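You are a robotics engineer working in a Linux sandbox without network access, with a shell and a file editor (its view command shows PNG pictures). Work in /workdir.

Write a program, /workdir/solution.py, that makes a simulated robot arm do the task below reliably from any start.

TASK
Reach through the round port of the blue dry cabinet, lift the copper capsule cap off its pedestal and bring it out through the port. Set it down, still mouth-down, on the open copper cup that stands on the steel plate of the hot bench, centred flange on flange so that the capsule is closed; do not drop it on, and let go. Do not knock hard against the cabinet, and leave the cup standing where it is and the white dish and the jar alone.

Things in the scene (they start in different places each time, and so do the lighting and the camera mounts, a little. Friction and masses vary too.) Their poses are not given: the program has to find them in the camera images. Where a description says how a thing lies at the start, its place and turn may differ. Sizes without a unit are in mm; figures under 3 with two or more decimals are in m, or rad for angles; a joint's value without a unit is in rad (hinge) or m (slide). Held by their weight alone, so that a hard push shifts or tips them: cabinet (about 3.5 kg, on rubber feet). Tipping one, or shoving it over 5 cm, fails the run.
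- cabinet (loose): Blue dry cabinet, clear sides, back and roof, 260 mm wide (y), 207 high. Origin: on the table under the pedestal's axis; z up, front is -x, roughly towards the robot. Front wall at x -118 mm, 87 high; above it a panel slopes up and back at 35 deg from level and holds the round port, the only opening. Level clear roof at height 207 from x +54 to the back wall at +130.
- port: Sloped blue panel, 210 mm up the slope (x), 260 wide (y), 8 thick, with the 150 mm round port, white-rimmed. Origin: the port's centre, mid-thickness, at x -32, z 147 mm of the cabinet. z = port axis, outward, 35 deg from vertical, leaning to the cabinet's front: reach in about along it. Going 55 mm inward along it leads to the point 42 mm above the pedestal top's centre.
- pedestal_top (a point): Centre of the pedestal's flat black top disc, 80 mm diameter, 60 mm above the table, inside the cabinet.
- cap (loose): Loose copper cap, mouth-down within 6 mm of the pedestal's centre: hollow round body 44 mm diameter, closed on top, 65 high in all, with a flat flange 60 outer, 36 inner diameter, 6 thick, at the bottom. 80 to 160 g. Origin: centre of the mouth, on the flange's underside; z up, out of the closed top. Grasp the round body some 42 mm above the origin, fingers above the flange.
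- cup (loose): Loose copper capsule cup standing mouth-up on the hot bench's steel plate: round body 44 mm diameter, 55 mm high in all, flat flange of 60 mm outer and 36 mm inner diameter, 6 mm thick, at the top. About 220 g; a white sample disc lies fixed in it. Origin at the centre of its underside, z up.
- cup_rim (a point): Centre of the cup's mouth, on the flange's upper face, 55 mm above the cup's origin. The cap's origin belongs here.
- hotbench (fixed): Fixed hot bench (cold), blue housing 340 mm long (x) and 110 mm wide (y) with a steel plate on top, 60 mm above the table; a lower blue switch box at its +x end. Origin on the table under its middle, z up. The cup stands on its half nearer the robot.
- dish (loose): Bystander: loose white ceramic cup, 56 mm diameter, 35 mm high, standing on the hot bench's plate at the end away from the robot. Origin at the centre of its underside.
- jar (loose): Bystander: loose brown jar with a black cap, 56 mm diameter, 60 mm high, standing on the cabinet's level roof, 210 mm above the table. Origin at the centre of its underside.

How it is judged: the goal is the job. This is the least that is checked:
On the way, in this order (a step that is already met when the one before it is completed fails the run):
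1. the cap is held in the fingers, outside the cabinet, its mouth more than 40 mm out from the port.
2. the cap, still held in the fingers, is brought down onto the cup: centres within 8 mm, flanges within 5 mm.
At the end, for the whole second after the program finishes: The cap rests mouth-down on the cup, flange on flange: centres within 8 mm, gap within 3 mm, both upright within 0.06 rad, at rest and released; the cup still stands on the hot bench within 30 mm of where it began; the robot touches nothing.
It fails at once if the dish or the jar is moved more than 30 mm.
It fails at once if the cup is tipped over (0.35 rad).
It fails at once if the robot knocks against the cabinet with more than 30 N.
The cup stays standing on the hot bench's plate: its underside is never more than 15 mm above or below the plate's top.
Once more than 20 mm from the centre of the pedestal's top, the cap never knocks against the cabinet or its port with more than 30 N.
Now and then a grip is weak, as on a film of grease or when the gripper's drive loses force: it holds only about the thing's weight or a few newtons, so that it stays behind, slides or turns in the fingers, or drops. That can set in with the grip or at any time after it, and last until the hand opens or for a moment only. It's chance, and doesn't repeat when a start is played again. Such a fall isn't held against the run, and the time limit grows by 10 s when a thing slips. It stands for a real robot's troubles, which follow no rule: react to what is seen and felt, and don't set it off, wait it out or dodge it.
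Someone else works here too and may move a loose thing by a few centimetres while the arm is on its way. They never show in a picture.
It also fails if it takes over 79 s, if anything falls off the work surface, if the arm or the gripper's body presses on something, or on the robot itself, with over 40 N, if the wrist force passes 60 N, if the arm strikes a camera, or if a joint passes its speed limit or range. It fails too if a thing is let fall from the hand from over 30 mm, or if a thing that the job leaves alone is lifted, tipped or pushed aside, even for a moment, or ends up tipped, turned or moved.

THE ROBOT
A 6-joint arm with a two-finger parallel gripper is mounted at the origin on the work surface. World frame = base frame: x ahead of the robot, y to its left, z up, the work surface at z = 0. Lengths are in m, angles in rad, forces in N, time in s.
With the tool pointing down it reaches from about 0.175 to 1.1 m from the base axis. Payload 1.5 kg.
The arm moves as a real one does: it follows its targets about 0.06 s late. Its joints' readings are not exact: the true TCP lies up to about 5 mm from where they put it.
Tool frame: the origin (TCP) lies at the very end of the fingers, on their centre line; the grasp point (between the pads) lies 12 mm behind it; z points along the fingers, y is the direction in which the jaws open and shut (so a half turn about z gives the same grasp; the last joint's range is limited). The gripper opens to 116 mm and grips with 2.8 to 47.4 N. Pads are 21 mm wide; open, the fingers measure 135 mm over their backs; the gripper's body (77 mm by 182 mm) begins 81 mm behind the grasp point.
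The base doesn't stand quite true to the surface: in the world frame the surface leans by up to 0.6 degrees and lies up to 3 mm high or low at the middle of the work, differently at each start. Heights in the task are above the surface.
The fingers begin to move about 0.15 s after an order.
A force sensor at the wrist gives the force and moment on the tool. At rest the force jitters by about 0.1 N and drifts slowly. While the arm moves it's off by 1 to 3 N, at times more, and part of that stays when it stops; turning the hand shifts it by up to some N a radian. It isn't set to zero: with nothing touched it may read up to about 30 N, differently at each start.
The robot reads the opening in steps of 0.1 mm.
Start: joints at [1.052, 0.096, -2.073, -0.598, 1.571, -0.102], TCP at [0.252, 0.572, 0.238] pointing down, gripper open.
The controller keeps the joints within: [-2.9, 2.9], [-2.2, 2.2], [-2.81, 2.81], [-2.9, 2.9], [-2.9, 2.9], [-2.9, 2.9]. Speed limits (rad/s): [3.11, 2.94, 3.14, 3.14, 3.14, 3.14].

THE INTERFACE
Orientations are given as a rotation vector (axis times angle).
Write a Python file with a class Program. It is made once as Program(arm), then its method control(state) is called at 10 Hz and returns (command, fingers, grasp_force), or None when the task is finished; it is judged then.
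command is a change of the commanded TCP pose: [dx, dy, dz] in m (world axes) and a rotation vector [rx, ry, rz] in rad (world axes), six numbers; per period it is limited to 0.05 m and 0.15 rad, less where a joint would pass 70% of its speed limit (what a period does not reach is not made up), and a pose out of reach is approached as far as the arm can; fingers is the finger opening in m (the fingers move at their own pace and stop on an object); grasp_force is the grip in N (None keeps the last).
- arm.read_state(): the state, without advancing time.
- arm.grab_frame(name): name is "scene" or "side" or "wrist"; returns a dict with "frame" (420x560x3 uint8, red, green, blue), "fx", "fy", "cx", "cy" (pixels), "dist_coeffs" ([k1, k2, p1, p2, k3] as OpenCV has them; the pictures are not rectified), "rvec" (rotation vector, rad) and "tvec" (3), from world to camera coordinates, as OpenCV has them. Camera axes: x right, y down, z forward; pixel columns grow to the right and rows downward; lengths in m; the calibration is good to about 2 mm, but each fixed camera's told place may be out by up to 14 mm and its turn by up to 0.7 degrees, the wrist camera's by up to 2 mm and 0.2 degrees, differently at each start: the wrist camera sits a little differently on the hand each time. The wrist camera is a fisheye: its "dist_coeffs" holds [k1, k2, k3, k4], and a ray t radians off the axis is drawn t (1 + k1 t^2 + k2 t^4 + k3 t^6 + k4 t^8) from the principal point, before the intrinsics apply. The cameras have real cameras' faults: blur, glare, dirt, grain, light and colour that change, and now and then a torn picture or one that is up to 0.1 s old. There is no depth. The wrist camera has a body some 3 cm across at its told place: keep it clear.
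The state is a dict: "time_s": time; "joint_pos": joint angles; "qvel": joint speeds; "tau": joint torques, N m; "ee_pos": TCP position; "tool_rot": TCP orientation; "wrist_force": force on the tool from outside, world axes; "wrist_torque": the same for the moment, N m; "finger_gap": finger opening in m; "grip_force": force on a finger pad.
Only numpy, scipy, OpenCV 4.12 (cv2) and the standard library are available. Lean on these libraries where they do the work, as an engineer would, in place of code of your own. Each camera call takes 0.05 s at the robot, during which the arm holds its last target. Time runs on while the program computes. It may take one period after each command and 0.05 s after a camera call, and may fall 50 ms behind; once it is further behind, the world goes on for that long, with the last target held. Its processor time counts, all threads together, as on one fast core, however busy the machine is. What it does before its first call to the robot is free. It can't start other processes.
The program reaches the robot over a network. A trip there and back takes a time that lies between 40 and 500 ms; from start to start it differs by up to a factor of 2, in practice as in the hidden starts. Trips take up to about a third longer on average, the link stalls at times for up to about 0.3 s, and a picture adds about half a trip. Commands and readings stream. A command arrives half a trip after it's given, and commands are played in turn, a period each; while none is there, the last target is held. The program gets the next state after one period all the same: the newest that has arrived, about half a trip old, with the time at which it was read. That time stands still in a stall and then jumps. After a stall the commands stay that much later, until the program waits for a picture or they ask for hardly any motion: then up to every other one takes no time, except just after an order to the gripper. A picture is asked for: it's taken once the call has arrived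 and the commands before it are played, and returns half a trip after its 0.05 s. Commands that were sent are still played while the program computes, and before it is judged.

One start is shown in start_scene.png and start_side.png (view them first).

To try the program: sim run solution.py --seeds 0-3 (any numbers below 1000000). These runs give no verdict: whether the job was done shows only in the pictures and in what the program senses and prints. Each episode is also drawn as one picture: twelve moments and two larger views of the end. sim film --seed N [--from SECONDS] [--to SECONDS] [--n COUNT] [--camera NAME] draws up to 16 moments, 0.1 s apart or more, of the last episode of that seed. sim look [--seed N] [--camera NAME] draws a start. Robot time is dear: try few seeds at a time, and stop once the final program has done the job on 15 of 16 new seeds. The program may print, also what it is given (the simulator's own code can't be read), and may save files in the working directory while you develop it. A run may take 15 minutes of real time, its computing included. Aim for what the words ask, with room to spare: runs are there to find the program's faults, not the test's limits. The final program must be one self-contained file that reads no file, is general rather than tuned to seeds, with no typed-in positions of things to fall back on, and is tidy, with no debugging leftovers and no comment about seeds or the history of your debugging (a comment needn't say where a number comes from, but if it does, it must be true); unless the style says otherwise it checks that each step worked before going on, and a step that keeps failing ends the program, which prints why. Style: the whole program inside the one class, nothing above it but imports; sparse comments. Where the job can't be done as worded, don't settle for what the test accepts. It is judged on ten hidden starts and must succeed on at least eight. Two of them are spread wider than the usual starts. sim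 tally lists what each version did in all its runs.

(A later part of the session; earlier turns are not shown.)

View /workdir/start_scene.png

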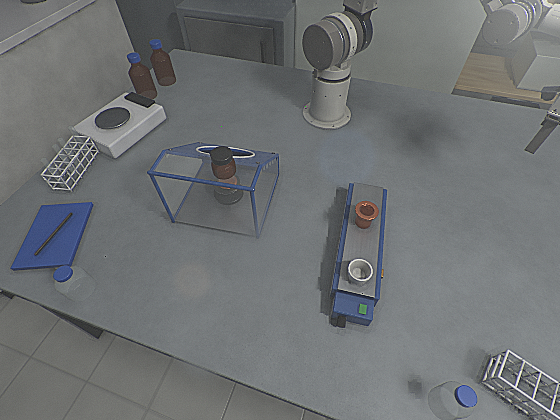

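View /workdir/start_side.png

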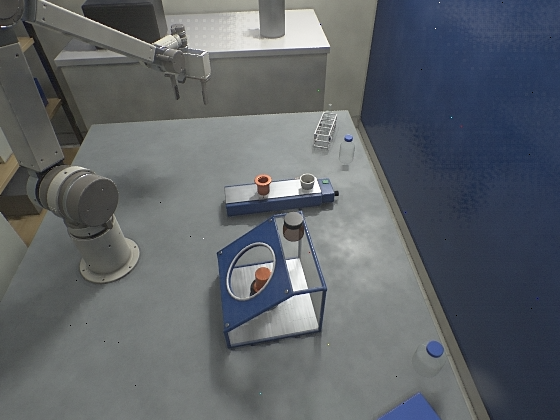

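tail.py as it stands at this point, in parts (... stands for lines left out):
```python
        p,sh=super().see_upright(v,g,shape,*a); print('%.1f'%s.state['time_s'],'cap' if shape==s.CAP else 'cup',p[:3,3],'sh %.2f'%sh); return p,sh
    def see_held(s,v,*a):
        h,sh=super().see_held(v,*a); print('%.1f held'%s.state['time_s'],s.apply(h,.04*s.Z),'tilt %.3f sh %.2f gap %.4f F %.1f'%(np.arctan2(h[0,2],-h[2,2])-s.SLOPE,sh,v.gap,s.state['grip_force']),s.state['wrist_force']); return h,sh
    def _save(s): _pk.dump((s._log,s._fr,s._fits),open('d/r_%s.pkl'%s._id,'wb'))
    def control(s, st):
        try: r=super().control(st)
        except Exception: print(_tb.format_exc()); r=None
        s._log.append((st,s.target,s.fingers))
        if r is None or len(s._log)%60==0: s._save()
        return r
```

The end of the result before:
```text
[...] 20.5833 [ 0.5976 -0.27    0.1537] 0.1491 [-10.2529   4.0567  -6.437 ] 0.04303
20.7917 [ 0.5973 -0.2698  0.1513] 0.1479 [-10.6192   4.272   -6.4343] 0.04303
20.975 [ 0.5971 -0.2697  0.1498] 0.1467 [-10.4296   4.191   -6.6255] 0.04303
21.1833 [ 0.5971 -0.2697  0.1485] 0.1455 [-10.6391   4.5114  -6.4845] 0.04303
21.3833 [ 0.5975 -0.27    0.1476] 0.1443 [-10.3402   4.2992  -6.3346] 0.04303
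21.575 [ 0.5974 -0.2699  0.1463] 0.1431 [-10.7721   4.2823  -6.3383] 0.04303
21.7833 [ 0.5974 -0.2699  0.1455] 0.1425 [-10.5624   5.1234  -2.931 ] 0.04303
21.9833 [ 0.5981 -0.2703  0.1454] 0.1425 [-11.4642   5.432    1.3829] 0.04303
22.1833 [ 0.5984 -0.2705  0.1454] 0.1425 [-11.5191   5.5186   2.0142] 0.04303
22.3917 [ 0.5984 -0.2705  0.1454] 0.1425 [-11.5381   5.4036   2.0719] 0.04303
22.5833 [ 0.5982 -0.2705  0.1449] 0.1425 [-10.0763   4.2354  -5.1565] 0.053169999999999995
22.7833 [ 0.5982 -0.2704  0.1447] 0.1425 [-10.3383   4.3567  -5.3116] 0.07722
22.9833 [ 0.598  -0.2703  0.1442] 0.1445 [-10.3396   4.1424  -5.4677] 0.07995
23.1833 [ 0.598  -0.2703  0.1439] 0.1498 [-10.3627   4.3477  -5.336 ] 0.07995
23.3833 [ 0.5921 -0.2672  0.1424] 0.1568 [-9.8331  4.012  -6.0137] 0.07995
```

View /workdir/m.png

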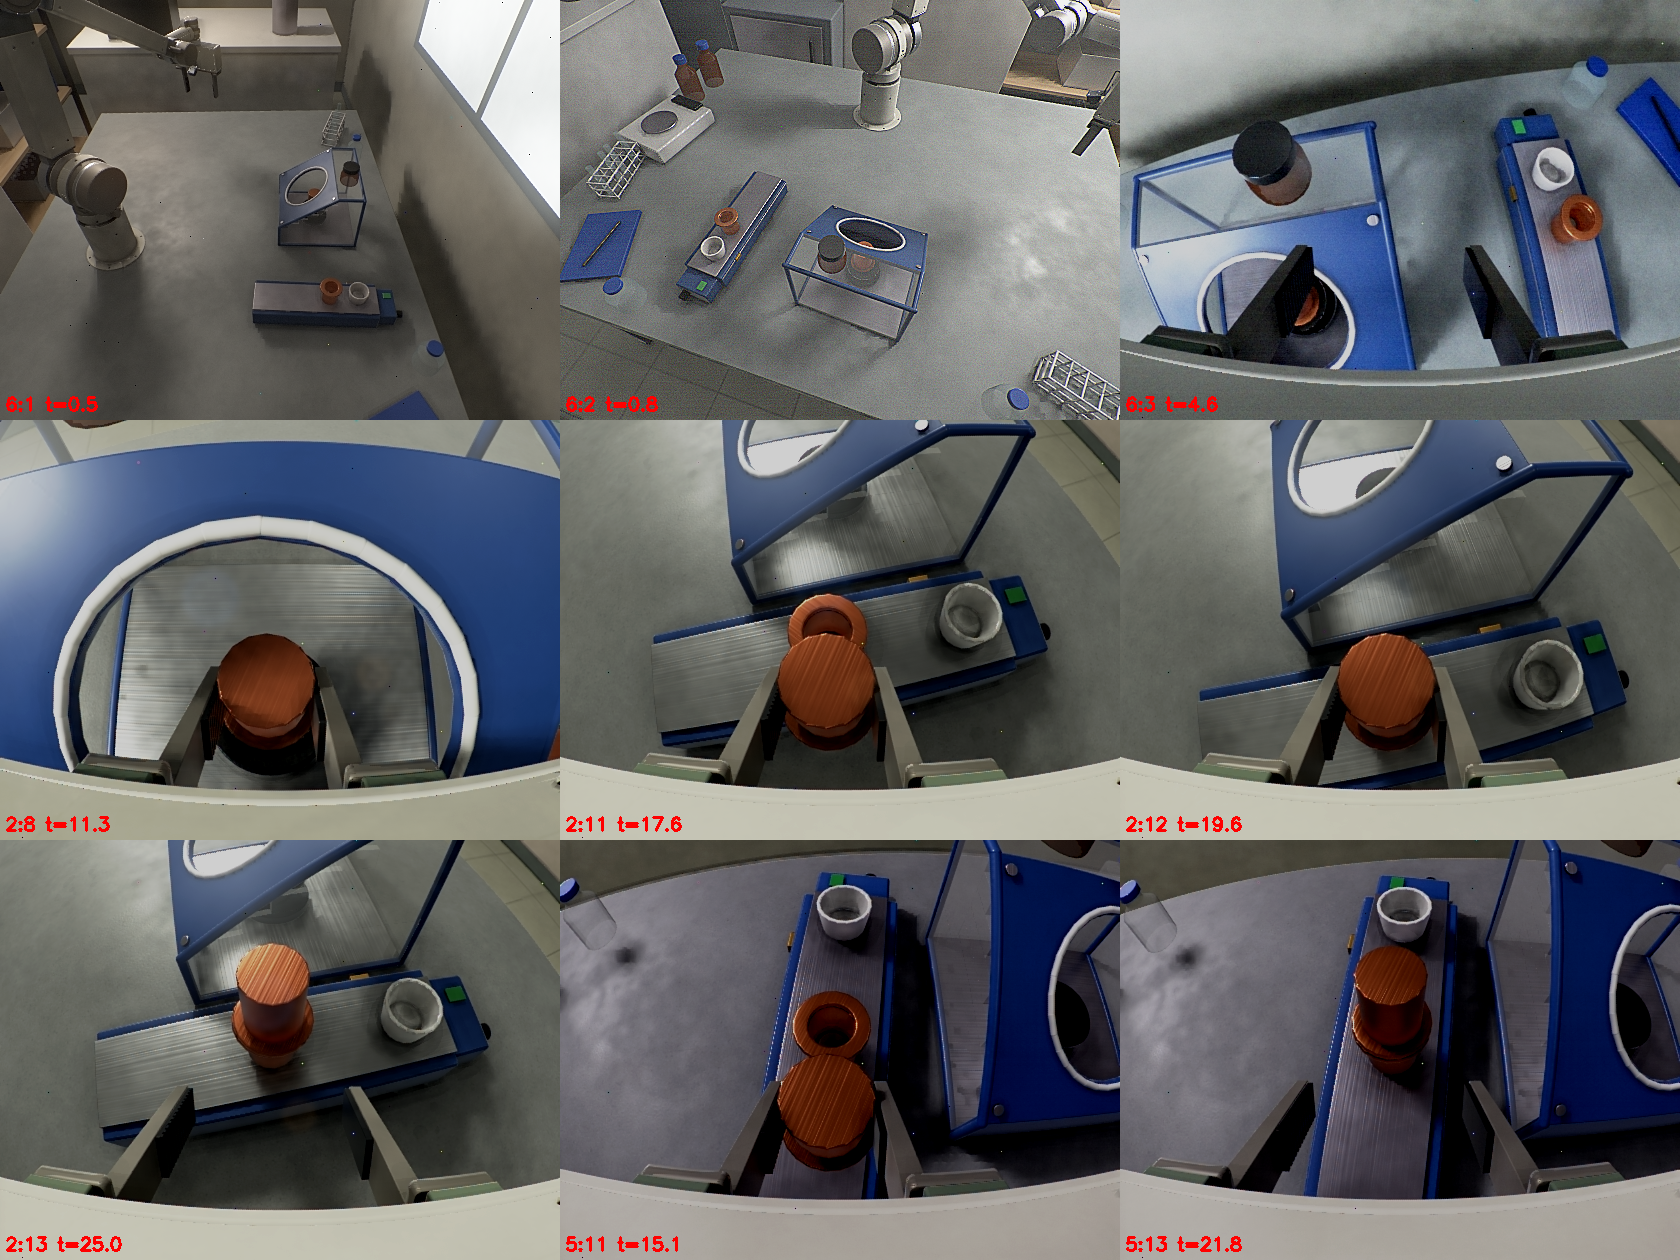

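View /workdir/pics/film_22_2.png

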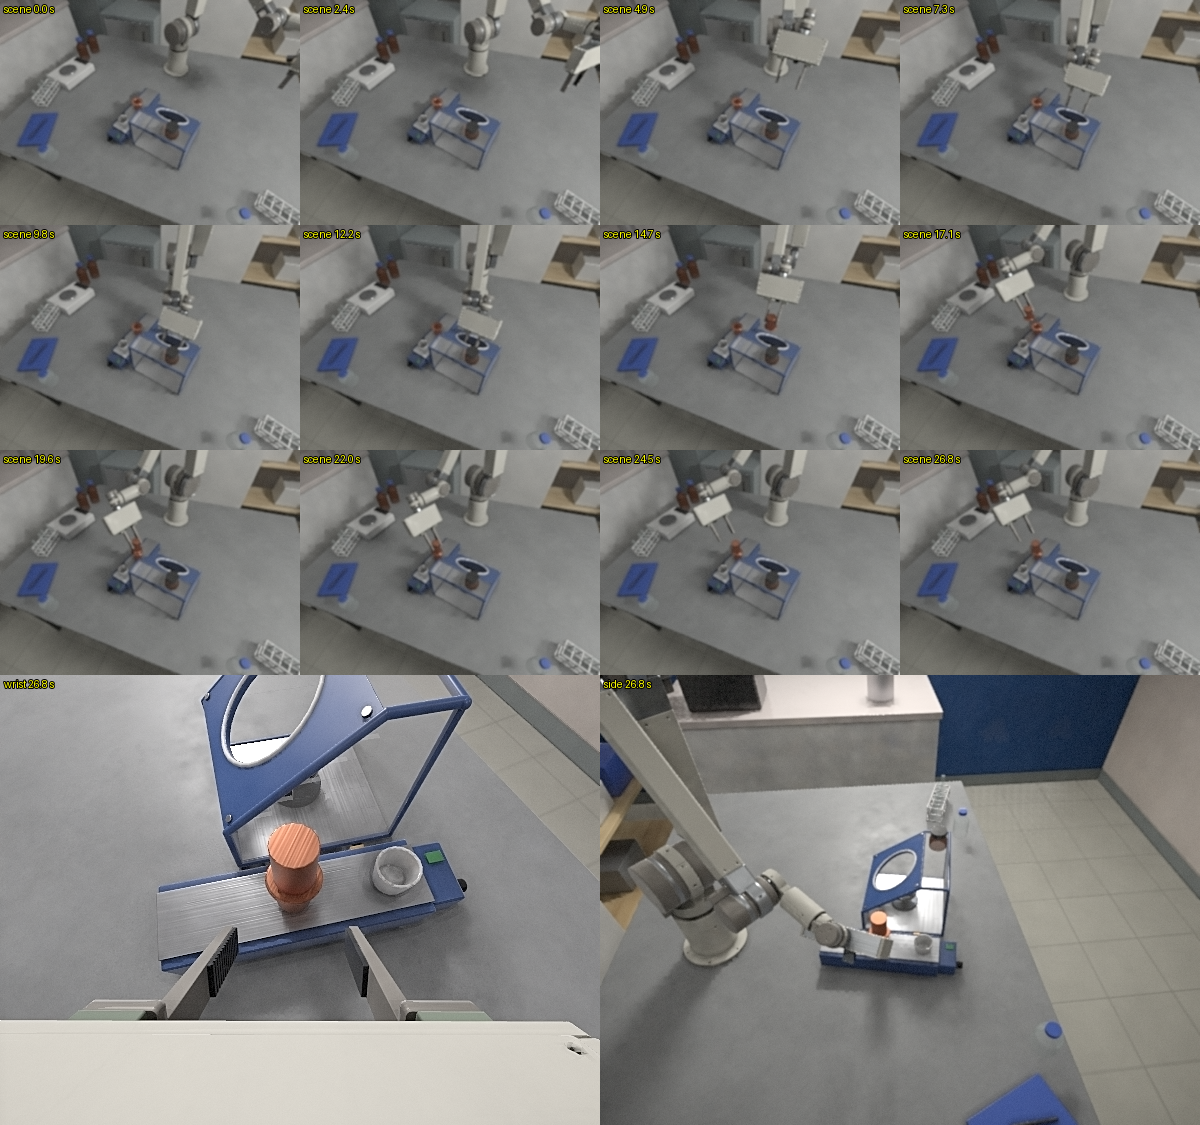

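```bash
cd /workdir; cp solution.py v1.py; python3 - <<'E'
s=open('solution.py').read()
def between(a,b,new):
    global s
    i=s.index(a); j=s.index(b,i) if b else len(s); s=s[:i]+new+s[j:]
s=s.replace("    STAND_OFF = np.array([-0.08, 0, 0.025])\n","    HOVER = 0.025\n")
s=s.replace("    RIM_HEIGHT = 0.115\n","    PLATE_HEIGHT = 0.06\n    RIM_HEIGHT = 0.115\n")
s=s.replace("    GRIP = 40.0\n","    GRIP = 40.0\n    BUMP = 12.0\n")
s=s.replace("        self.cup = None\n","        self.bench = None\n        self.cup = None\n        self.cap = None\n        self.held = None\n")
between('    def run(self','    # ---- geometry','''    def run(self):
        self.target = self.hand()
        self.mount = np.linalg.inv(self.look().from_world @ self.target)
        yield from self.survey()
        for attempt in range(6):
            try:
                if attempt:
                    yield from self.back_off()
                if self.held is None:
                    if attempt:
                        yield from self.find_cap()
                    yield from self.take_from_cabinet() if self.in_cabinet(self.cap) else self.take_in_the_open()
                yield from self.set_on_cup()
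                print("The capsule is closed.")
                return
            except self.Setback as why:
                print(f"Try {attempt + 1} failed: {why}")
        raise RuntimeError("too many tries have failed")

    def survey(self):
        for rank in (0, 0, 1, 2):
            views = [self.look("side"), self.look("scene")]
            self.cabinet = self.cabinet_candidates(views)[rank]
            self.cup = self.search_cup(views)
            self.bench = self.search_bench(views)
            try:
                return (yield from self.inspect_cabinet())
            except self.Setback as why:
                print(f"Survey failed: {why}")
        raise RuntimeError("the cabinet was not found")

    def inspect_cabinet(self):
        yield from self.view_from_above(self.apply(self.cabinet, self.PORT), 0.37)
        self.cabinet = yield from self.measure("cabinet", lambda view: self.see_cabinet(view, 0.08))
        self.cap = self.pose(self.apply(self.cabinet, self.PEDESTAL_HEIGHT * self.Z))

    def take_from_cabinet(self):
        def see(view):
            cabinet, share = self.see_cabinet(view, 0.06)
            if share > 0.35:
                self.cabinet = cabinet
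            return self.see_upright(view, self.cap, self.CAP, 0.06)

        def grasp():
            return self.grasp_pose(self.cap, self.yaw(self.cabinet), self.SLOPE)

        yield from self.move(self.first_reachable(self.backed(grasp(), back) for back in (0.1, 0.08)), 0.1)
        yield from self.close_in(grasp, see)
        yield from self.grip_and_lift()
        way_out = self.backed(self.target, 0.145)
        sideways = (self.apply(self.cabinet, self.PORT) - way_out[:3, 3]) @ way_out[:3, 1] * way_out[:3, 1]
        yield from self.move(self.first_reachable(
            self.shifted(way_out, sideways + rise * way_out[:3, 0]) for rise in (0.005, 0.02, 0.035)), 0.12)

    def take_in_the_open(self):
        heading, tilt = self.best_grasp()
        offset = heading - self.yaw(self.cap)

        def see(view):
            if self.cap[2, 3] < self.RIM_HEIGHT - 0.015:
                view = self.without(view, self.cup, self.CUP)
            return self.see_resting(view, [self.cap], 0.03)

        def grasp():
            return self.grasp_pose(self.cap, self.yaw(self.cap) + offset, tilt)

        yield from self.travel(self.backed(grasp(), 0.08))
        yield from self.close_in(grasp, see)
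        yield from self.grip_and_lift()
        yield from self.move(self.shifted(self.target, max(0.015, 0.13 - self.target[2, 3]) * self.Z), 0.12)

    def close_in(self, grasp, see):
        self.cap = yield from self.measure("cap", see)
        for _ in range(4):
            expected = self.cap
            yield from self.move(self.backed(grasp(), 0.055), 0.08)
            self.cap = yield from self.measure("cap", see)
            if self.apart(self.cap, expected) < 0.005:
                return (yield from self.move(grasp(), 0.05))
        raise self.Setback("the cap does not keep still")

    def grip_and_lift(self):
        cap = yield from self.measure("cap", lambda view: self.see_shifted(view, self.cap, self.CAP, 0.03))
        if self.apart(cap, self.cap) > 0.008:
            self.cap = cap
            raise self.Setback("the cap is not between the pads")
        yield from self.set_fingers(0.0)
        start = self.target
        if 0.039 < self.state["finger_gap"] < 0.047:
            held, _ = self.see_held(self.look(), np.linalg.inv(self.hand()) @ self.cap, 0.008)
            yield from self.move(self.shifted(start, 0.011 * self.Z), 0.03, guarded=False)
            for _ in range(2):
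                yield from self.settle()
                lifted, share = self.see_held(self.look(), held)
                if share > 0.35 and self.slip(held, lifted) < 0.004 and self.state["grip_force"] > self.GRIP / 2:
                    self.held = lifted
                    return
            yield from self.lower(0.011)
        yield from self.set_fingers(self.OPENING)
        raise self.Setback("the grip on the cap is not firm")

    def set_on_cup(self):
        heading, _ = self.best_heading(self.held)
        yield from self.travel(self.lookout(self.held, heading))
        before = self.held
        yield from self.check_hold()
        if self.slip(before, self.held) > 0.004:
            yield from self.move(self.lookout(self.held, heading), 0.08)
        self.cup = yield from self.measure("cup", lambda view: self.see_upright(
            self.without(view, view.hand @ self.held, self.CAP), self.cup, self.CUP, 0.07))

        for _ in range(3):
            before, seat = self.held, self.place_pose(self.held, heading)
            yield from self.move(self.shifted(seat, 0.017 * self.Z), 0.08)
            yield from self.move(self.shifted(seat, 0.007 * self.Z), 0.025)
            yield from self.check_hold()
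            if self.slip(before, self.held) < 0.004:
                break
        if self.cup_sticks_out(self.view, self.view.hand @ self.held):
            raise self.Setback("the cup is no longer under the cap")
        if not (yield from self.lower(0.02)):
            yield from self.check_hold()
            if (self.hand() @ self.held)[2, 3] < self.cup[2, 3] - 0.007:
                raise self.Setback("the cap did not meet the cup")
        yield from self.check_hold()
        self.cap = self.hand() @ self.held
        if self.apart(self.cap, self.cup) > 0.005:
            raise self.Setback("the cap came down off centre")

        self.held = None
        yield from self.set_fingers(self.OPENING)
        away = -self.target[:3, 2] * [1, 1, 0]
        yield from self.move(self.shifted(self.target, 0.08 * away / np.linalg.norm(away) + 0.03 * self.Z), 0.08)
        self.cap = yield from self.measure("cap", self.see_on_cup)
        if self.apart(self.cap, self.cup) > 0.006 or self.cup_sticks_out(self.view, self.cap):
            raise self.Setback("the cap rests off centre")

    def check_hold(self):
        self.held = yield from self.measure("held cap", lambda view: self.see_held(view, self.held))

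    def measure(self, name, see):
        for _ in range(3):
            yield from self.settle()
            pose, share = see(self.look())
            if share > 0.35:
                return pose
        raise self.Setback(f"the {name} cannot be seen where it should be")

    # ---- recovery ----

    def back_off(self):
        yield from self.wait(3)
        if self.state["finger_gap"] < 0.03:
            self.held = None
        if self.held is None:
            yield from self.set_fingers(self.OPENING)
        outside = (self.apply(np.linalg.inv(self.cabinet), self.target[:3, 3]) - self.PORT) @ self.PORT_AXIS
        if self.in_cabinet(self.target):
            goals = [self.backed(self.target, max(0, room - outside)) for room in (0.08, 0.05, 0.03)]
        elif self.held is None:
            goals = [self.backed(self.target, 0.06), self.shifted(self.target, 0.06 * self.Z)]
        else:
            goals = [self.shifted(self.target, 0.02 * self.Z)]
        yield from self.move(self.first_reachable(goals), 0.1, guarded=False)

    def find_cap(self):
        lost = self.cap
        if self.in_cabinet(lost):
            yield from self.inspect_cabinet()
            self.cap, share = self.see_upright(self.view, self.cap, self.CAP, 0.036)
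            if share > 0.55:
                return
            self.cap = lost
        yield from self.view_from_above(self.cup[:3, 3], 0.33)
        views = [self.look("side"), self.look("scene"), self.look()]
        cap, share = self.see_on_cup(self.view)
        if share > 0.5:
            self.cap = cap
            return
        cup, share = self.see_upright(self.view, self.cup, self.CUP, 0.05)
        if share > 0.5:
            self.cup = cup
        self.bench = self.search_bench(views + [self.view])
        spot = self.search_fallen_cap(views)
        if self.in_cabinet(spot):
            raise RuntimeError("the cap has fallen off the pedestal, where the fingers cannot reach it")
        yield from self.view_from_above(spot[:3, 3], 0.3)
        self.cap = yield from self.measure(
            "fallen cap", lambda view: self.see_fallen(self.without(view, self.cup, self.CUP), spot))
        if self.cap[2, 2] < -0.5:
            raise RuntimeError("the cap has landed mouth-up, and one grasp cannot turn it over")

''')
s=s.replace("        self.mount = None\n","        self.mount = None\n        self.view = None\n")
between('    def leaning(','    # ---- planning','''    def backed(self, pose, distance):
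        return self.shifted(pose, -distance * pose[:3, 2])

    def in_cabinet(self, pose):
        return np.abs(self.apply(np.linalg.inv(self.cabinet), pose[:3, 3])[:2]).max() < 0.125

    def slip(self, before, after):
        ends = np.outer([0, 0.065], self.Z)
        return np.linalg.norm(self.apply(before, ends) - self.apply(after, ends), axis=1).max()

    def leaning(self, heading, tilt):
        """Fingers down, then tilted forward along the heading; jaws level, camera on the forward side."""
        return self.turn(heading * self.Z) @ self.turn(-tilt * self.Y) @ np.diag([1.0, -1, -1])

    def grasp_pose(self, cap, heading, tilt):
        pads = self.pose(self.apply(cap, self.GRASP_HEIGHT * self.Z), self.leaning(heading, tilt))
        return self.backed(pads, -self.PAD_DEPTH)

    def place_pose(self, held, heading):
        rotation = self.leaning(heading, np.arctan2(held[0, 2], -held[2, 2]))
        return self.pose(self.cup[:3, 3] - rotation @ held[:3, 3], rotation)

    def lookout(self, held, heading):
        """The hand pose short of the cup from which the camera sees it past the held cap."""
        seat = self.place_pose(held, heading)
        frame = self.turn(heading * self.Z)
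        x, _, z = (self.apply(seat, self.mount[:3, 3]) - self.cup[:3, 3]) @ frame
        slope = max((radius - x) / max(z - top, 0.005) for radius, _, top in self.CAP)
        short = max(0, x + slope * (z + self.HOVER) + 0.035)
        return self.shifted(seat, frame @ [-short, 0, self.HOVER])

''')
s=s.replace('''    @staticmethod
    def difference(''','''    @staticmethod
    def apart(first, second):
        return np.hypot(*(first - second)[:2, 3])

    @staticmethod
    def difference(''')
between('    def clearance(','    # ---- motion','''    def clearance(self, pose, held=None):
        """The room that forearm, hand and load have to spare from the things on the table."""
        elbow, inner, outer = self.joints(pose)[1]
        parts = [(self.lattice([-0.039, 0.039], np.linspace(-0.091, 0.091, 5), [-0.093, -0.14, -0.19]), 0.012),
                 (self.lattice([-0.007, 0.007], [-0.045, 0.045], [-0.004, -0.03, -0.06]), 0.005),
                 (self.mount[None, :3, 3], 0.04)]
        if held is not None:
            parts.append((self.apply(held, self.circle(0.03, 0, 8)), 0.005))
        parts = [(self.apply(pose, points), radius) for points, radius in parts]
        parts += [(np.linspace(outer, inner, 4), 0.07), (np.linspace(inner, elbow, 6), 0.075)]
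        radii = np.concatenate([np.full(len(points), radius) for points, radius in parts])
        points = np.vstack([points for points, _ in parts])

        def from_box(frame, low, high):
            local = self.apply(np.linalg.inv(frame), points)
            return np.linalg.norm(local - np.clip(local, low, high), axis=1)

        panel = (self.apply(np.linalg.inv(self.cabinet), points) - self.PORT) @ self.PORT_AXIS - 0.008
        cabinet = np.maximum(from_box(self.cabinet, (-0.122, -0.132, 0), (0.132, 0.132, 0.21)), panel)
        jar = from_box(self.cabinet, (0.05, -0.13, 0.2), (0.134, 0.13, 0.275))
        bench = from_box(self.bench, (-0.172, -0.056, 0), (0.24, 0.056, self.PLATE_HEIGHT))
        dish = from_box(self.bench, (0.07, -0.045, 0), (0.17, 0.045, 0.1))
        cup = from_box(self.cup, (-0.028, -0.028, -0.055), (0.028, 0.028, 0))
        return (np.min([cabinet, jar, bench, dish, cup, points[:, 2]], axis=0) - radii).min()

    def comfort(self, poses):
        """Up to 1 for poses well clear of obstacles and joint limits; negative if one cannot be taken."""
        margin = min(1, min(map(self.joint_margin, poses)) / 0.12)
        return margin if margin < 0 else min(margin, min(map(self.clearance, poses)) / 0.025)

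    def headings(self):
        return self.yaw(self.cabinet) + np.array(sorted(np.arange(-15, 16) * 0.2, key=abs))

    def most_comfortable(self, options, comfort):
        """The options come in order of preference. Returns the best with its comfort."""
        best = None, -np.inf
        for option in options:
            value = comfort(option)
            if value > best[1] + 0.05:
                best = option, value
            if value > 0.9:
                break
        return best

    def best_heading(self, held):
        return self.most_comfortable(self.headings(), lambda heading: self.comfort(
            [self.place_pose(held, heading), self.lookout(held, heading)]))

    def best_grasp(self):
        """Heading and tilt of a grasp from which the cap can also be set mouth-down on the cup."""
        if self.cap[2, 2] > 0.5:
            options = [(heading, tilt) for tilt in (self.SLOPE, 0.3) for heading in self.headings()]
        else:
            options = [(self.yaw(self.cap) + half_turn, side * tilt) for tilt in (0.85, 0.7, 0.55, 0.4, 0.25)
                       for half_turn, side in ((0, -1), (np.pi, 1))]

        def comfort(option):
            pose = self.grasp_pose(self.cap, *option)
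            value = 2 * self.comfort([pose, self.backed(pose, 0.04), self.backed(pose, 0.08),
                                      self.shifted(pose, 0.1 * self.Z)])
            return value if value < 0 else min(value, self.best_heading(np.linalg.inv(pose) @ self.cap)[1])

        grasp, value = self.most_comfortable(options, comfort)
        if value < 0:
            raise RuntimeError("there is no room to grasp the cap where it lies")
        return grasp

''')
between('    def step(','    # ---- vision','''    def step(self, pose):
        if self.held is not None and self.state["finger_gap"] < 0.03:
            self.cap, self.held = self.hand() @ self.held, None
            raise self.Setback("the cap has slipped out of the fingers")
        command, self.target = self.difference(self.target, pose), pose
        return command

    def wait(self, periods):
        for _ in range(periods):
            yield np.zeros(6)

    def settle(self):
        for _ in range(15):
            yield self.step(self.target)
            error = np.abs(self.difference(self.hand(), self.target))
            if error[:3].max() < 0.004 and error[3:].max() < 0.015 and np.abs(self.state["qvel"]).max() < 0.05:
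                return
        self.target = self.hand()

    def set_fingers(self, opening):
        self.fingers = opening
        start = self.state["time_s"]
        for _ in range(25):
            before = self.state
            yield from self.wait(1)
            gap, now = self.state["finger_gap"], self.state["time_s"]
            still = now > before["time_s"] and abs(gap - before["finger_gap"]) < 0.0003
            if abs(gap - opening) < 0.004 or (still and gap < 0.06 and not opening and now > start + 0.6):
                return

    def lower(self, limit):
        """Creeps down until the cap bears on something; tells whether it did."""
        forces = [self.state["wrist_force"][2]]
        for _ in range(round(limit / 0.0005)):
            yield self.step(self.shifted(self.target, -0.0005 * self.Z))
            forces.append(self.state["wrist_force"][2])
            if forces[-1] - np.median(forces[:5]) > 1.5:
                yield from self.wait(1)
                yield self.step(self.shifted(self.target, 0.0005 * self.Z))
                return True
        return False

    def follow(self, path, speed, guarded=True):
        knots = [path(s) for s in np.linspace(0, 1, 11)]
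        steps = np.array([self.difference(a, b) for a, b in zip(knots, knots[1:])])
        length, angle = 10 * np.linalg.norm(steps.reshape(-1, 2, 3), axis=2).max(0)
        swing = 10 * np.abs(np.diff([self.joints(pose)[0] for pose in knots], axis=0)).max()
        count = int(np.ceil(10 * max(length / speed, angle / 0.8, swing * np.pi / 2 / self.JOINT_SPEED, 0.2)))
        poses = [path(0.5 - 0.5 * np.cos(np.pi * i / count)) for i in range(count + 1)]
        rest = self.state["wrist_force"]
        for i in range(1, count + 1):
            yield self.step(poses[i])
            if guarded and np.linalg.norm(self.state["wrist_force"] - rest) > self.BUMP + 4 * angle:
                for pose in poses[:i][::-1][:7]:
                    yield self.step(pose)
                raise self.Setback("the hand has run into something")

    def move(self, goal, speed, guarded=True):
        start, change = self.target, self.difference(self.target, goal)
        yield from self.follow(lambda s: self.shifted(start, s * change[:3], s * change[3:]), speed, guarded)

    def travel(self, goal):
        """A swing round the base, arched as high as it takes to clear everything."""
        def polar(pose):
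            bearing = np.arctan2(pose[1, 3], pose[0, 3])
            jaws = pose[:3, 1] @ self.turn(bearing * self.Z)
            return np.array([np.hypot(*pose[:2, 3]), bearing, pose[2, 3],
                             np.arctan2(jaws[0], -jaws[1]), np.arctan2(pose[2, 0], -pose[2, 2])])

        start, end = polar(self.target), polar(goal)
        room = min(0.03, self.clearance(self.target, self.held), self.clearance(goal, self.held)) - 0.005
        for bulge in (0, 0.05, 0.12):
            for arch in (0, 0.02, 0.04, 0.07, 0.1, 0.15, 0.2, 0.3):
                def path(s):
                    detour = np.sin(np.pi * s) * np.array([bulge, 0, arch, 0, 0])
                    radius, bearing, height, twist, tilt = (1 - s) * start + s * end + detour
                    return self.pose((radius * np.cos(bearing), radius * np.sin(bearing), height),
                                     self.leaning(bearing + twist, tilt))

                if all(self.joint_margin(pose) > 0 and self.clearance(pose, self.held) > room
                       for pose in map(path, np.linspace(0, 1, 21)[1:])):
                    return (yield from self.follow(path, 0.25))
        raise self.Setback("there is no clear path to the next pose")

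    def view_from_above(self, point, distance):
        def viewpoints():
            for farther in (0, 0.08):
                for heading in self.headings()[::3][:5]:
                    for tilt in (0.55, 0.4, 0.25, 0):
                        rotation = self.leaning(heading, tilt)
                        aim = self.apply(self.mount, (distance + farther) * self.Z)
                        yield self.pose(point - rotation @ aim, rotation)

        yield from self.travel(self.most_comfortable(viewpoints(), lambda pose: self.comfort([pose]))[0])
        yield from self.settle()

''')
s=s.replace("        return SimpleNamespace(\n            shot=shot","        self.view = SimpleNamespace(\n            shot=shot").replace("/ total / 0.2, 0, 1))\n","/ total / 0.2, 0, 1))\n        return self.view\n")
between('    def search_cabinet(','    def copper_score(','''    def search_cabinet(self, view, guess, reach):
        for half, pitch, yaw_step in ((reach, 0.004, 0.1), (0.004, 0.002, 0.03)):
            spots = self.grid(guess[:3, 3], half, half, pitch).reshape(-1, 3)
            yaws = self.yaw(guess) + yaw_step * np.arange(-2, 3)
            scores = np.array([self.cabinet_score(view, spots, yaw) for yaw in yaws])
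            i, j = np.unravel_index(scores.argmax(), scores.shape)
            guess = self.pose(spots[j], self.turn(yaws[i] * self.Z))
        return guess, scores.max()

    def work_area(self, pitch, height=0):
        return self.grid((0.57, 0, height), 0.36, 0.6, pitch)

    def cabinet_candidates(self, views):
        """Places where the blue frame fits the fixed pictures, the best match of panel and port first."""
        corners = np.array([(-0.118, 0.127, 0), (-0.118, 0.127, 0.087), (0.054, 0.127, 0.207),
                            (0.127, 0.127, 0.207), (0.127, 0.127, 0)])
        side = np.linspace(corners[:-1], corners[1:], 5)[1:-1].reshape(-1, 3)
        bars = np.r_[side, side * [1, -1, 1], self.lattice([0.127], np.linspace(-0.1, 0.1, 5), [0.207]),
                     self.on_panel(self.circle(0.095, 0.004, 8))]
        spots, yaws = self.work_area(0.015).reshape(-1, 3), np.arange(-5, 6) * 0.16
        scores = 0
        for view in views:
            blue = cv2.blur(cv2.dilate(view.blue, np.ones((5, 5))), (5, 5))
            blue -= cv2.blur(blue, (41, 41))
            scores += np.array([self.probe(view, blue, spots, bars @ self.turn(yaw * self.Z).T).mean(1)
                                for yaw in yaws])
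        found = []
        for _ in range(4):
            i, j = np.unravel_index(scores.argmax(), scores.shape)
            pose, match = self.search_cabinet(views[0], self.pose(spots[j], self.turn(yaws[i] * self.Z)), 0.032)
            found.append((match + 2 * scores[i, j], pose))
            scores[:, np.linalg.norm(spots - spots[j], axis=1) < 0.09] = -1
        self.dbg = [f[0] for f in found]
        return [pose for _, pose in sorted(found, key=lambda item: -item[0])]

    def search_cup(self, views):
        spots = self.work_area(0.006, self.RIM_HEIGHT)
        middle = spots.mean((0, 1))
        scores = []
        for view in views:
            score = self.copper_score(view, self.pose(middle), self.CUP, spots - middle, 0.025)
            scores.append(cv2.GaussianBlur(cv2.dilate(score, np.ones((5, 5))), (0, 0), 1.5))
        score = np.mean(scores, 0) + np.min(scores, 0)
        score[np.abs(self.apply(np.linalg.inv(self.cabinet), spots)[..., :2]).max(-1) < 0.15] = -1
        return self.pose(spots.reshape(-1, 3)[score.argmax()])

    def search_bench(self, views):
        along = np.linspace(-0.16, 0.16, 9)
        blue = np.r_[self.lattice(along, [-0.051, 0.051], [0.052]), self.lattice([0.185, 0.21], [-0.03, 0.03], [0.04])]
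        other = np.r_[self.lattice(along, [-0.07, -0.035, 0.035, 0.07], [0.06]),
                      self.lattice([-0.19, 0.25], [-0.05, 0, 0.05], [0.052])]
        best = -np.inf, None
        for yaw in np.arange(-0.9, 0.9, 0.04):
            frame = self.pose(self.cup[:3, 3] * [1, 1, 0], self.turn(yaw * self.Z))
            spots = self.apply(frame, self.grid((0.06, 0, 0), 0.1, 0.03, 0.005).reshape(-1, 3))
            score = sum(sign * self.probe(view, view.blue, spots, pattern @ frame[:3, :3].T).mean(1)
                        for view in views for sign, pattern in ((1, blue), (-1, other)))
            if score.max() > best[0]:
                best = score.max(), self.pose(spots[score.argmax()], frame[:3, :3])
        return best[1]

    def search_fallen_cap(self, views):
        """The spot where the pictures agree on copper that is not the cup."""
        spots = np.vstack([self.work_area(0.01, floor + 0.028) for floor in (0, self.PLATE_HEIGHT)]).reshape(-1, 3)
        spots = spots[np.hypot(*(spots - self.cap[:3, 3])[:, :2].T) < 0.4]
        core, around = self.lattice(*[[-0.012, 0.012]] * 3), self.circle(0.07, 0, 8)
        score = 0
        for view in views:
            copper = self.without(view, self.cup, self.grown(self.CUP, 0.008)).copper ** 2
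            score += self.probe(view, copper, spots, core).mean(1) - self.probe(view, copper, spots, around).mean(1)
        return self.pose(spots[score.argmax()])

''')
between('    def see_cabinet(',None,'''    def overlap(self, view, parts):
        """Intersection over union of the parts' silhouettes and the copper near them."""
        inside, near = np.zeros((2, *view.copper.shape), np.float32)
        for pose, shape in parts:
            for mask, margin in ((inside, 0), (near, 0.03)):
                for hull in self.hulls(view, pose, self.grown(shape, margin)):
                    cv2.fillConvexPoly(mask, np.rint(hull).astype(np.int32), 1)
        inside *= view.free
        copper = near * (view.copper > 0.4)
        return (inside * copper).sum() / (np.maximum(inside, copper).sum() + 1)

    def cup_sticks_out(self, view, cap):
        view = self.without(view, cap, self.CAP)
        view = self.without(view, self.cup, self.CUP)
        points = self.apply(self.cup, self.circle(0.037, 0, 48))
        copper = self.sample(view.copper, self.project(view, points)[None])[0]
        return ((copper > 0.8) & self.visible(view, points)).sum() > 5

    def see_cabinet(self, view, reach):
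        guess, _ = self.search_cabinet(view, self.cabinet, reach)
        freedom = np.diag([0.01, 0.01, 0.003, 0, 0, 0.1])[[0, 1, 2, 5]]
        return self.fit(view, guess, lambda pose: self.cabinet_outline(view, pose), self.blue_edge, freedom,
                        (12, 6, 3))

    def fit_copper(self, view, guess, shape, freedom):
        return self.fit(view, guess, lambda pose: self.outline(view, pose, shape, True), self.copper_edge, freedom)

    def slide_to_copper(self, view, guess, shape, reach, pitch):
        offsets = self.grid((0, 0, 0), reach, reach, pitch).reshape(-1, 3)
        scores = self.copper_score(view, guess, shape, offsets)
        return self.shifted(guess, offsets[scores.argmax()]), scores.max()

    def see_shifted(self, view, guess, shape, reach):
        """Finds a part near its guess, turned the same way."""
        found, _ = self.slide_to_copper(view, guess, shape, reach, 0.003)
        found, _ = self.slide_to_copper(view, found, shape, 0.006, 0.001)
        freedom = np.diag([0.01, 0.01, 0.003, 0, 0, 0])[:3]
        return max((self.fit_copper(view, start, shape, freedom) for start in (found, guess)), key=lambda fit: fit[1])

    def see_on_cup(self, view):
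        cap, share = self.see_shifted(view, self.cup, self.CAP, 0.03)
        bare, _ = self.see_shifted(view, self.cup, self.CUP, 0.03)
        covered = self.overlap(view, [(cap, self.CAP), (self.cup, self.CUP)]) > self.overlap(view, [(bare, self.CUP)])
        return cap, share * covered

    def see_resting(self, view, guesses, reach):
        """The best of several guesses at how the cap stands or lies."""
        found = sorted((self.slide_to_copper(view, guess, self.CAP, reach, 0.003) for guess in guesses),
                       key=lambda item: -item[1])
        freedom = np.diag([0.01, 0.01, 0.003, 0, 0, 0.2])[[0, 1, 2, 5]]
        fits = [self.fit_copper(view, guess, self.CAP, freedom[:3] if abs(guess[2, 2]) > 0.5 else freedom)
                for guess, _ in found[:6]]
        return max(fits, key=lambda fit: fit[1] + 2 * self.overlap(view, [(fit[0], self.CAP)]))

    def see_fallen(self, view, spot):
        eye = np.linalg.inv(view.from_world)[:3, 3]
        on_side = self.turn((np.pi / 2 + np.arctan(0.008 / 0.059)) * self.Y)
        ways = [(np.eye(3), 0.0325), (self.turn(np.pi * self.X), 0.0325)]
        ways += [(self.turn(yaw * self.Z) @ on_side, 0.025) for yaw in np.arange(20) * np.pi / 10]
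        guesses = []
        for floor in (0, self.PLATE_HEIGHT):
            for rotation, height in ways:
                middle = eye + (spot[:3, 3] - eye) * (eye[2] - floor - height) / (eye[2] - spot[2, 3])
                if not floor or np.all(np.abs(self.apply(np.linalg.inv(self.bench), middle)[:2]) < (0.22, 0.09)):
                    guesses.append(self.pose(middle - 0.0325 * rotation[:, 2], rotation))
        return self.see_resting(view, guesses, 0.045)

    def see_held(self, view, held, play=0.003):
        """The cap's pose in the hand. Only if it has shifted by more than the play may it also have turned."""
        guess = view.hand @ held
        shifts = 0.003 * np.eye(6)[:3]
        pose, share = self.fit_copper(view, guess, self.CAP, shifts)
        if share < 0.6 or self.slip(guess, pose) > play:
            jaws, pads = view.hand[:3, 1], self.apply(view.hand, -self.PAD_DEPTH * self.Z)
            arm = guess[:3, 3] - pads
            starts = [self.shifted(guess, self.turn(swing * jaws) @ arm - arm - drop * self.Z, swing * jaws)
                      for swing in np.arange(-4, 5) * 0.15 for drop in (-0.008, 0, 0.008, 0.016, 0.024)]
            found = sorted((self.slide_to_copper(view, start, self.CAP, 0.01, 0.002) for start in starts),
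                           key=lambda item: -item[1])
            freedom = np.vstack([2 * shifts, 0.1 * np.r_[np.cross(jaws, arm), jaws]])
            other, better = max((self.fit_copper(view, start, self.CAP, freedom) for start, _ in found[:4]),
                                key=lambda fit: fit[1])
            if better > share + 0.1:
                pose, share = other, better
        return np.linalg.inv(view.hand) @ pose, share
''')
s=s.replace('see_upright','see_shifted')
open('solution.py','w').write(s)
t=open('tail.py').read().replace('see_upright','see_shifted')
t=t.replace("    def _save(","""    def see_resting(s,v,*a):
        p,sh=super().see_resting(v,*a); print('%.1f resting'%s.state['time_s'],p[:3,3],p[:3,2],'sh %.2f'%sh); return p,sh
    def best_grasp(s):
        g=super().best_grasp(); print('grasp',g); return g
    def search_fallen_cap(s,v):
        g=super().search_fallen_cap(v); print('spot',g[:3,3]); return g
    def lower(s,l):
        z=s.target[2,3]; r=yield from super().lower(l); print('lower',r,'%.4f'%(z-s.target[2,3])); return r
    def _save(""")
t=t.replace("        s._log.append(","        if s.fingers==0 and s.held is not None and st['grip_force']<30 and st['finger_gap']>.02: print('WEAK %.1f %.1f %.4f'%(st['time_s'],st['grip_force'],st['finger_gap']))\n        s._log.append(")
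open('tail.py','w').write(t)
E
cat > t1.py <<'E'
from off import *
import glob,time
st=load(2)[1][0][2];I=[]
for p in sorted(glob.glob('d/s_*')):
    a,b=pickle.load(open(p,'rb')); vs=[V(('side',b,st)),V(('scene',a,st))];t=time.time()
    P.cabinet=P.cabinet_candidates(vs)[0];P.cup=P.search_cup(vs);P.bench=P.search_bench(vs)
    print(P.cabinet[:2,3],np.array(P.dbg),P.cup[:2,3],P.apply(np.linalg.inv(P.bench),P.cup[:3,3]),time.time()-t)
    I.append(draw(vs[0],np.r_[P.apply(P.bench,P.lattice(np.linspace(-.17,.17,15),[-.055,.055],[.06])),P.apply(P.cabinet,P.panel_border(0))],(180,110,440,370),2))
sheet(I,4)
for s in (2,3,4,5,7):
    log,fr,fits=load(s); F={n:p for n,_,g,p,sh in fits}; P.cup=F[11]
    out=[]
    for i in (12,13):
        v=V(fr[i]); w=P.without(P.without(v,F[i],P.CAP),P.cup,P.CUP); pts=P.apply(P.cup,P.circle(.037,0,48)); c=P.sample(w.copper,P.project(v,pts)[None])[0][P.visible(w,pts)]
        out+=[len(c),np.sort(c)[-4:]]
    t=time.time();print(out,P.see_on_cup(v)[1],P.overlap(v,[(F[13],P.CAP),(P.cup,P.CUP)]),time.time()-t)
log,fr,fits=load(0); v=V(fr[12]); P.cup=P.pose([.641,-.184,.113]); vs=[V(fr[13]),V(fr[14]),v];P.bench=P.search_bench(vs);P.cap=P.cup
sp=P.search_fallen_cap(vs);t=time.time();print(sp[:3,3],P.see_on_cup(v)[1],P.see_fallen(P.without(v,P.cup,P.CUP),sp),time.time()-t)
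E
python3 t1.py
```

View /workdir/m2.png

```text
[0.61  0.113] [2.6909 1.0164 0.7523 0.7194] [ 0.504 -0.096] [ 0.    -0.005  0.115] 1.4017677307128906
[0.595 0.248] [1.8827 0.5001 0.5375 0.5531] [ 0.582 -0.276] [-0.     0.015  0.115] 1.166733741760254
[ 0.607 -0.338] [2.8877 0.9046 0.7926 0.7507] [0.504 0.09 ] [-0.01  -0.005  0.115] 1.2557308673858643
[ 0.624 -0.129] [2.4556 0.7152 0.7212 0.6419] [0.606 0.12 ] [-0.035  0.005  0.115] 1.1733837127685547
[ 0.647 -0.148] [2.9325 0.819  0.7235 0.7387] [0.486 0.174] [-0.075 -0.005  0.115] 1.240894079208374
[ 0.585 -0.079] [2.7581 0.7146 0.7376 0.6943] [0.57  0.228] [ 0.025 -0.     0.115] 1.1657724380493164
[0.666 0.131] [1.4634 0.5845 0.6232 0.5302] [ 0.666 -0.246] [ 0.03  -0.01   0.115] 1.263078212738037
[0.526 0.26 ] [2.5929 0.7201 0.6549 0.7746] [ 0.624 -0.288] [0.005 0.01  0.115] 0.8243975639343262
[0.617 0.179] [2.2157 0.6359 0.7092 0.6203] [ 0.462 -0.276] [-0.02   0.015  0.115] 0.8115901947021484
[0.613 0.313] [1.8819 0.6003 0.538  0.5015] [ 0.42 -0.21] [-0.12   0.015  0.115] 0.7831101417541504
[ 0.637 -0.245] [2.8308 0.962  0.6228 0.5657] [0.558 0.294] [-0.05   0.     0.115] 0.7766902446746826
[ 0.555 -0.068] [2.5483 0.7528 0.7609 0.6135] [0.498 0.252] [-0.02  -0.005  0.115] 0.8950538635253906
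[14, array([0.0558, 0.0587, 0.0638, 0.0724], dtype=float32), 27, array([0.0104, 0.024 , 0.0277, 0.1784], dtype=float32)] 0.7384615384615385 0.9029093 0.10306477546691895
[14, array([0.1087, 0.1098, 0.11  , 0.1106], dtype=float32), 25, array([0.096 , 0.1171, 0.1233, 0.1705], dtype=float32)] 0.7769230769230769 0.94942045 0.1003725528717041
[15, array([0.0467, 0.0504, 0.0557, 0.0988], dtype=float32), 25, array([0.0452, 0.0521, 0.0587, 0.1278], dtype=float32)] 0.6615384615384615 0.96411115 0.10371875762939453
[15, array([0.0943, 0.1189, 0.1556, 0.1707], dtype=float32), 26, array([0.0475, 0.0603, 0.0787, 0.0832], dtype=float32)] 0.7615384615384615 0.92748857 0.10312533378601074
[14, array([0.    , 0.0005, 0.0138, 0.0422], dtype=float32), 26, array([0., 0., 0., 0.], dtype=float32)] 0.7461538461538462 0.9650307 0.10797643661499023
[ 0.58  -0.22   0.088] 0.0 (array([[ 0.1137,  0.5328, -0.8386,  0.6109],
       [ 0.0716, -0.8463, -0.5279, -0.1974],
       [-0.9909,  0.    , -0.1344,  0.0869],
       [ 0.    ,  0.    ,  0.    ,  1.    ]]), np.float64(0.8207547169811321)) 0.6623451709747314
```

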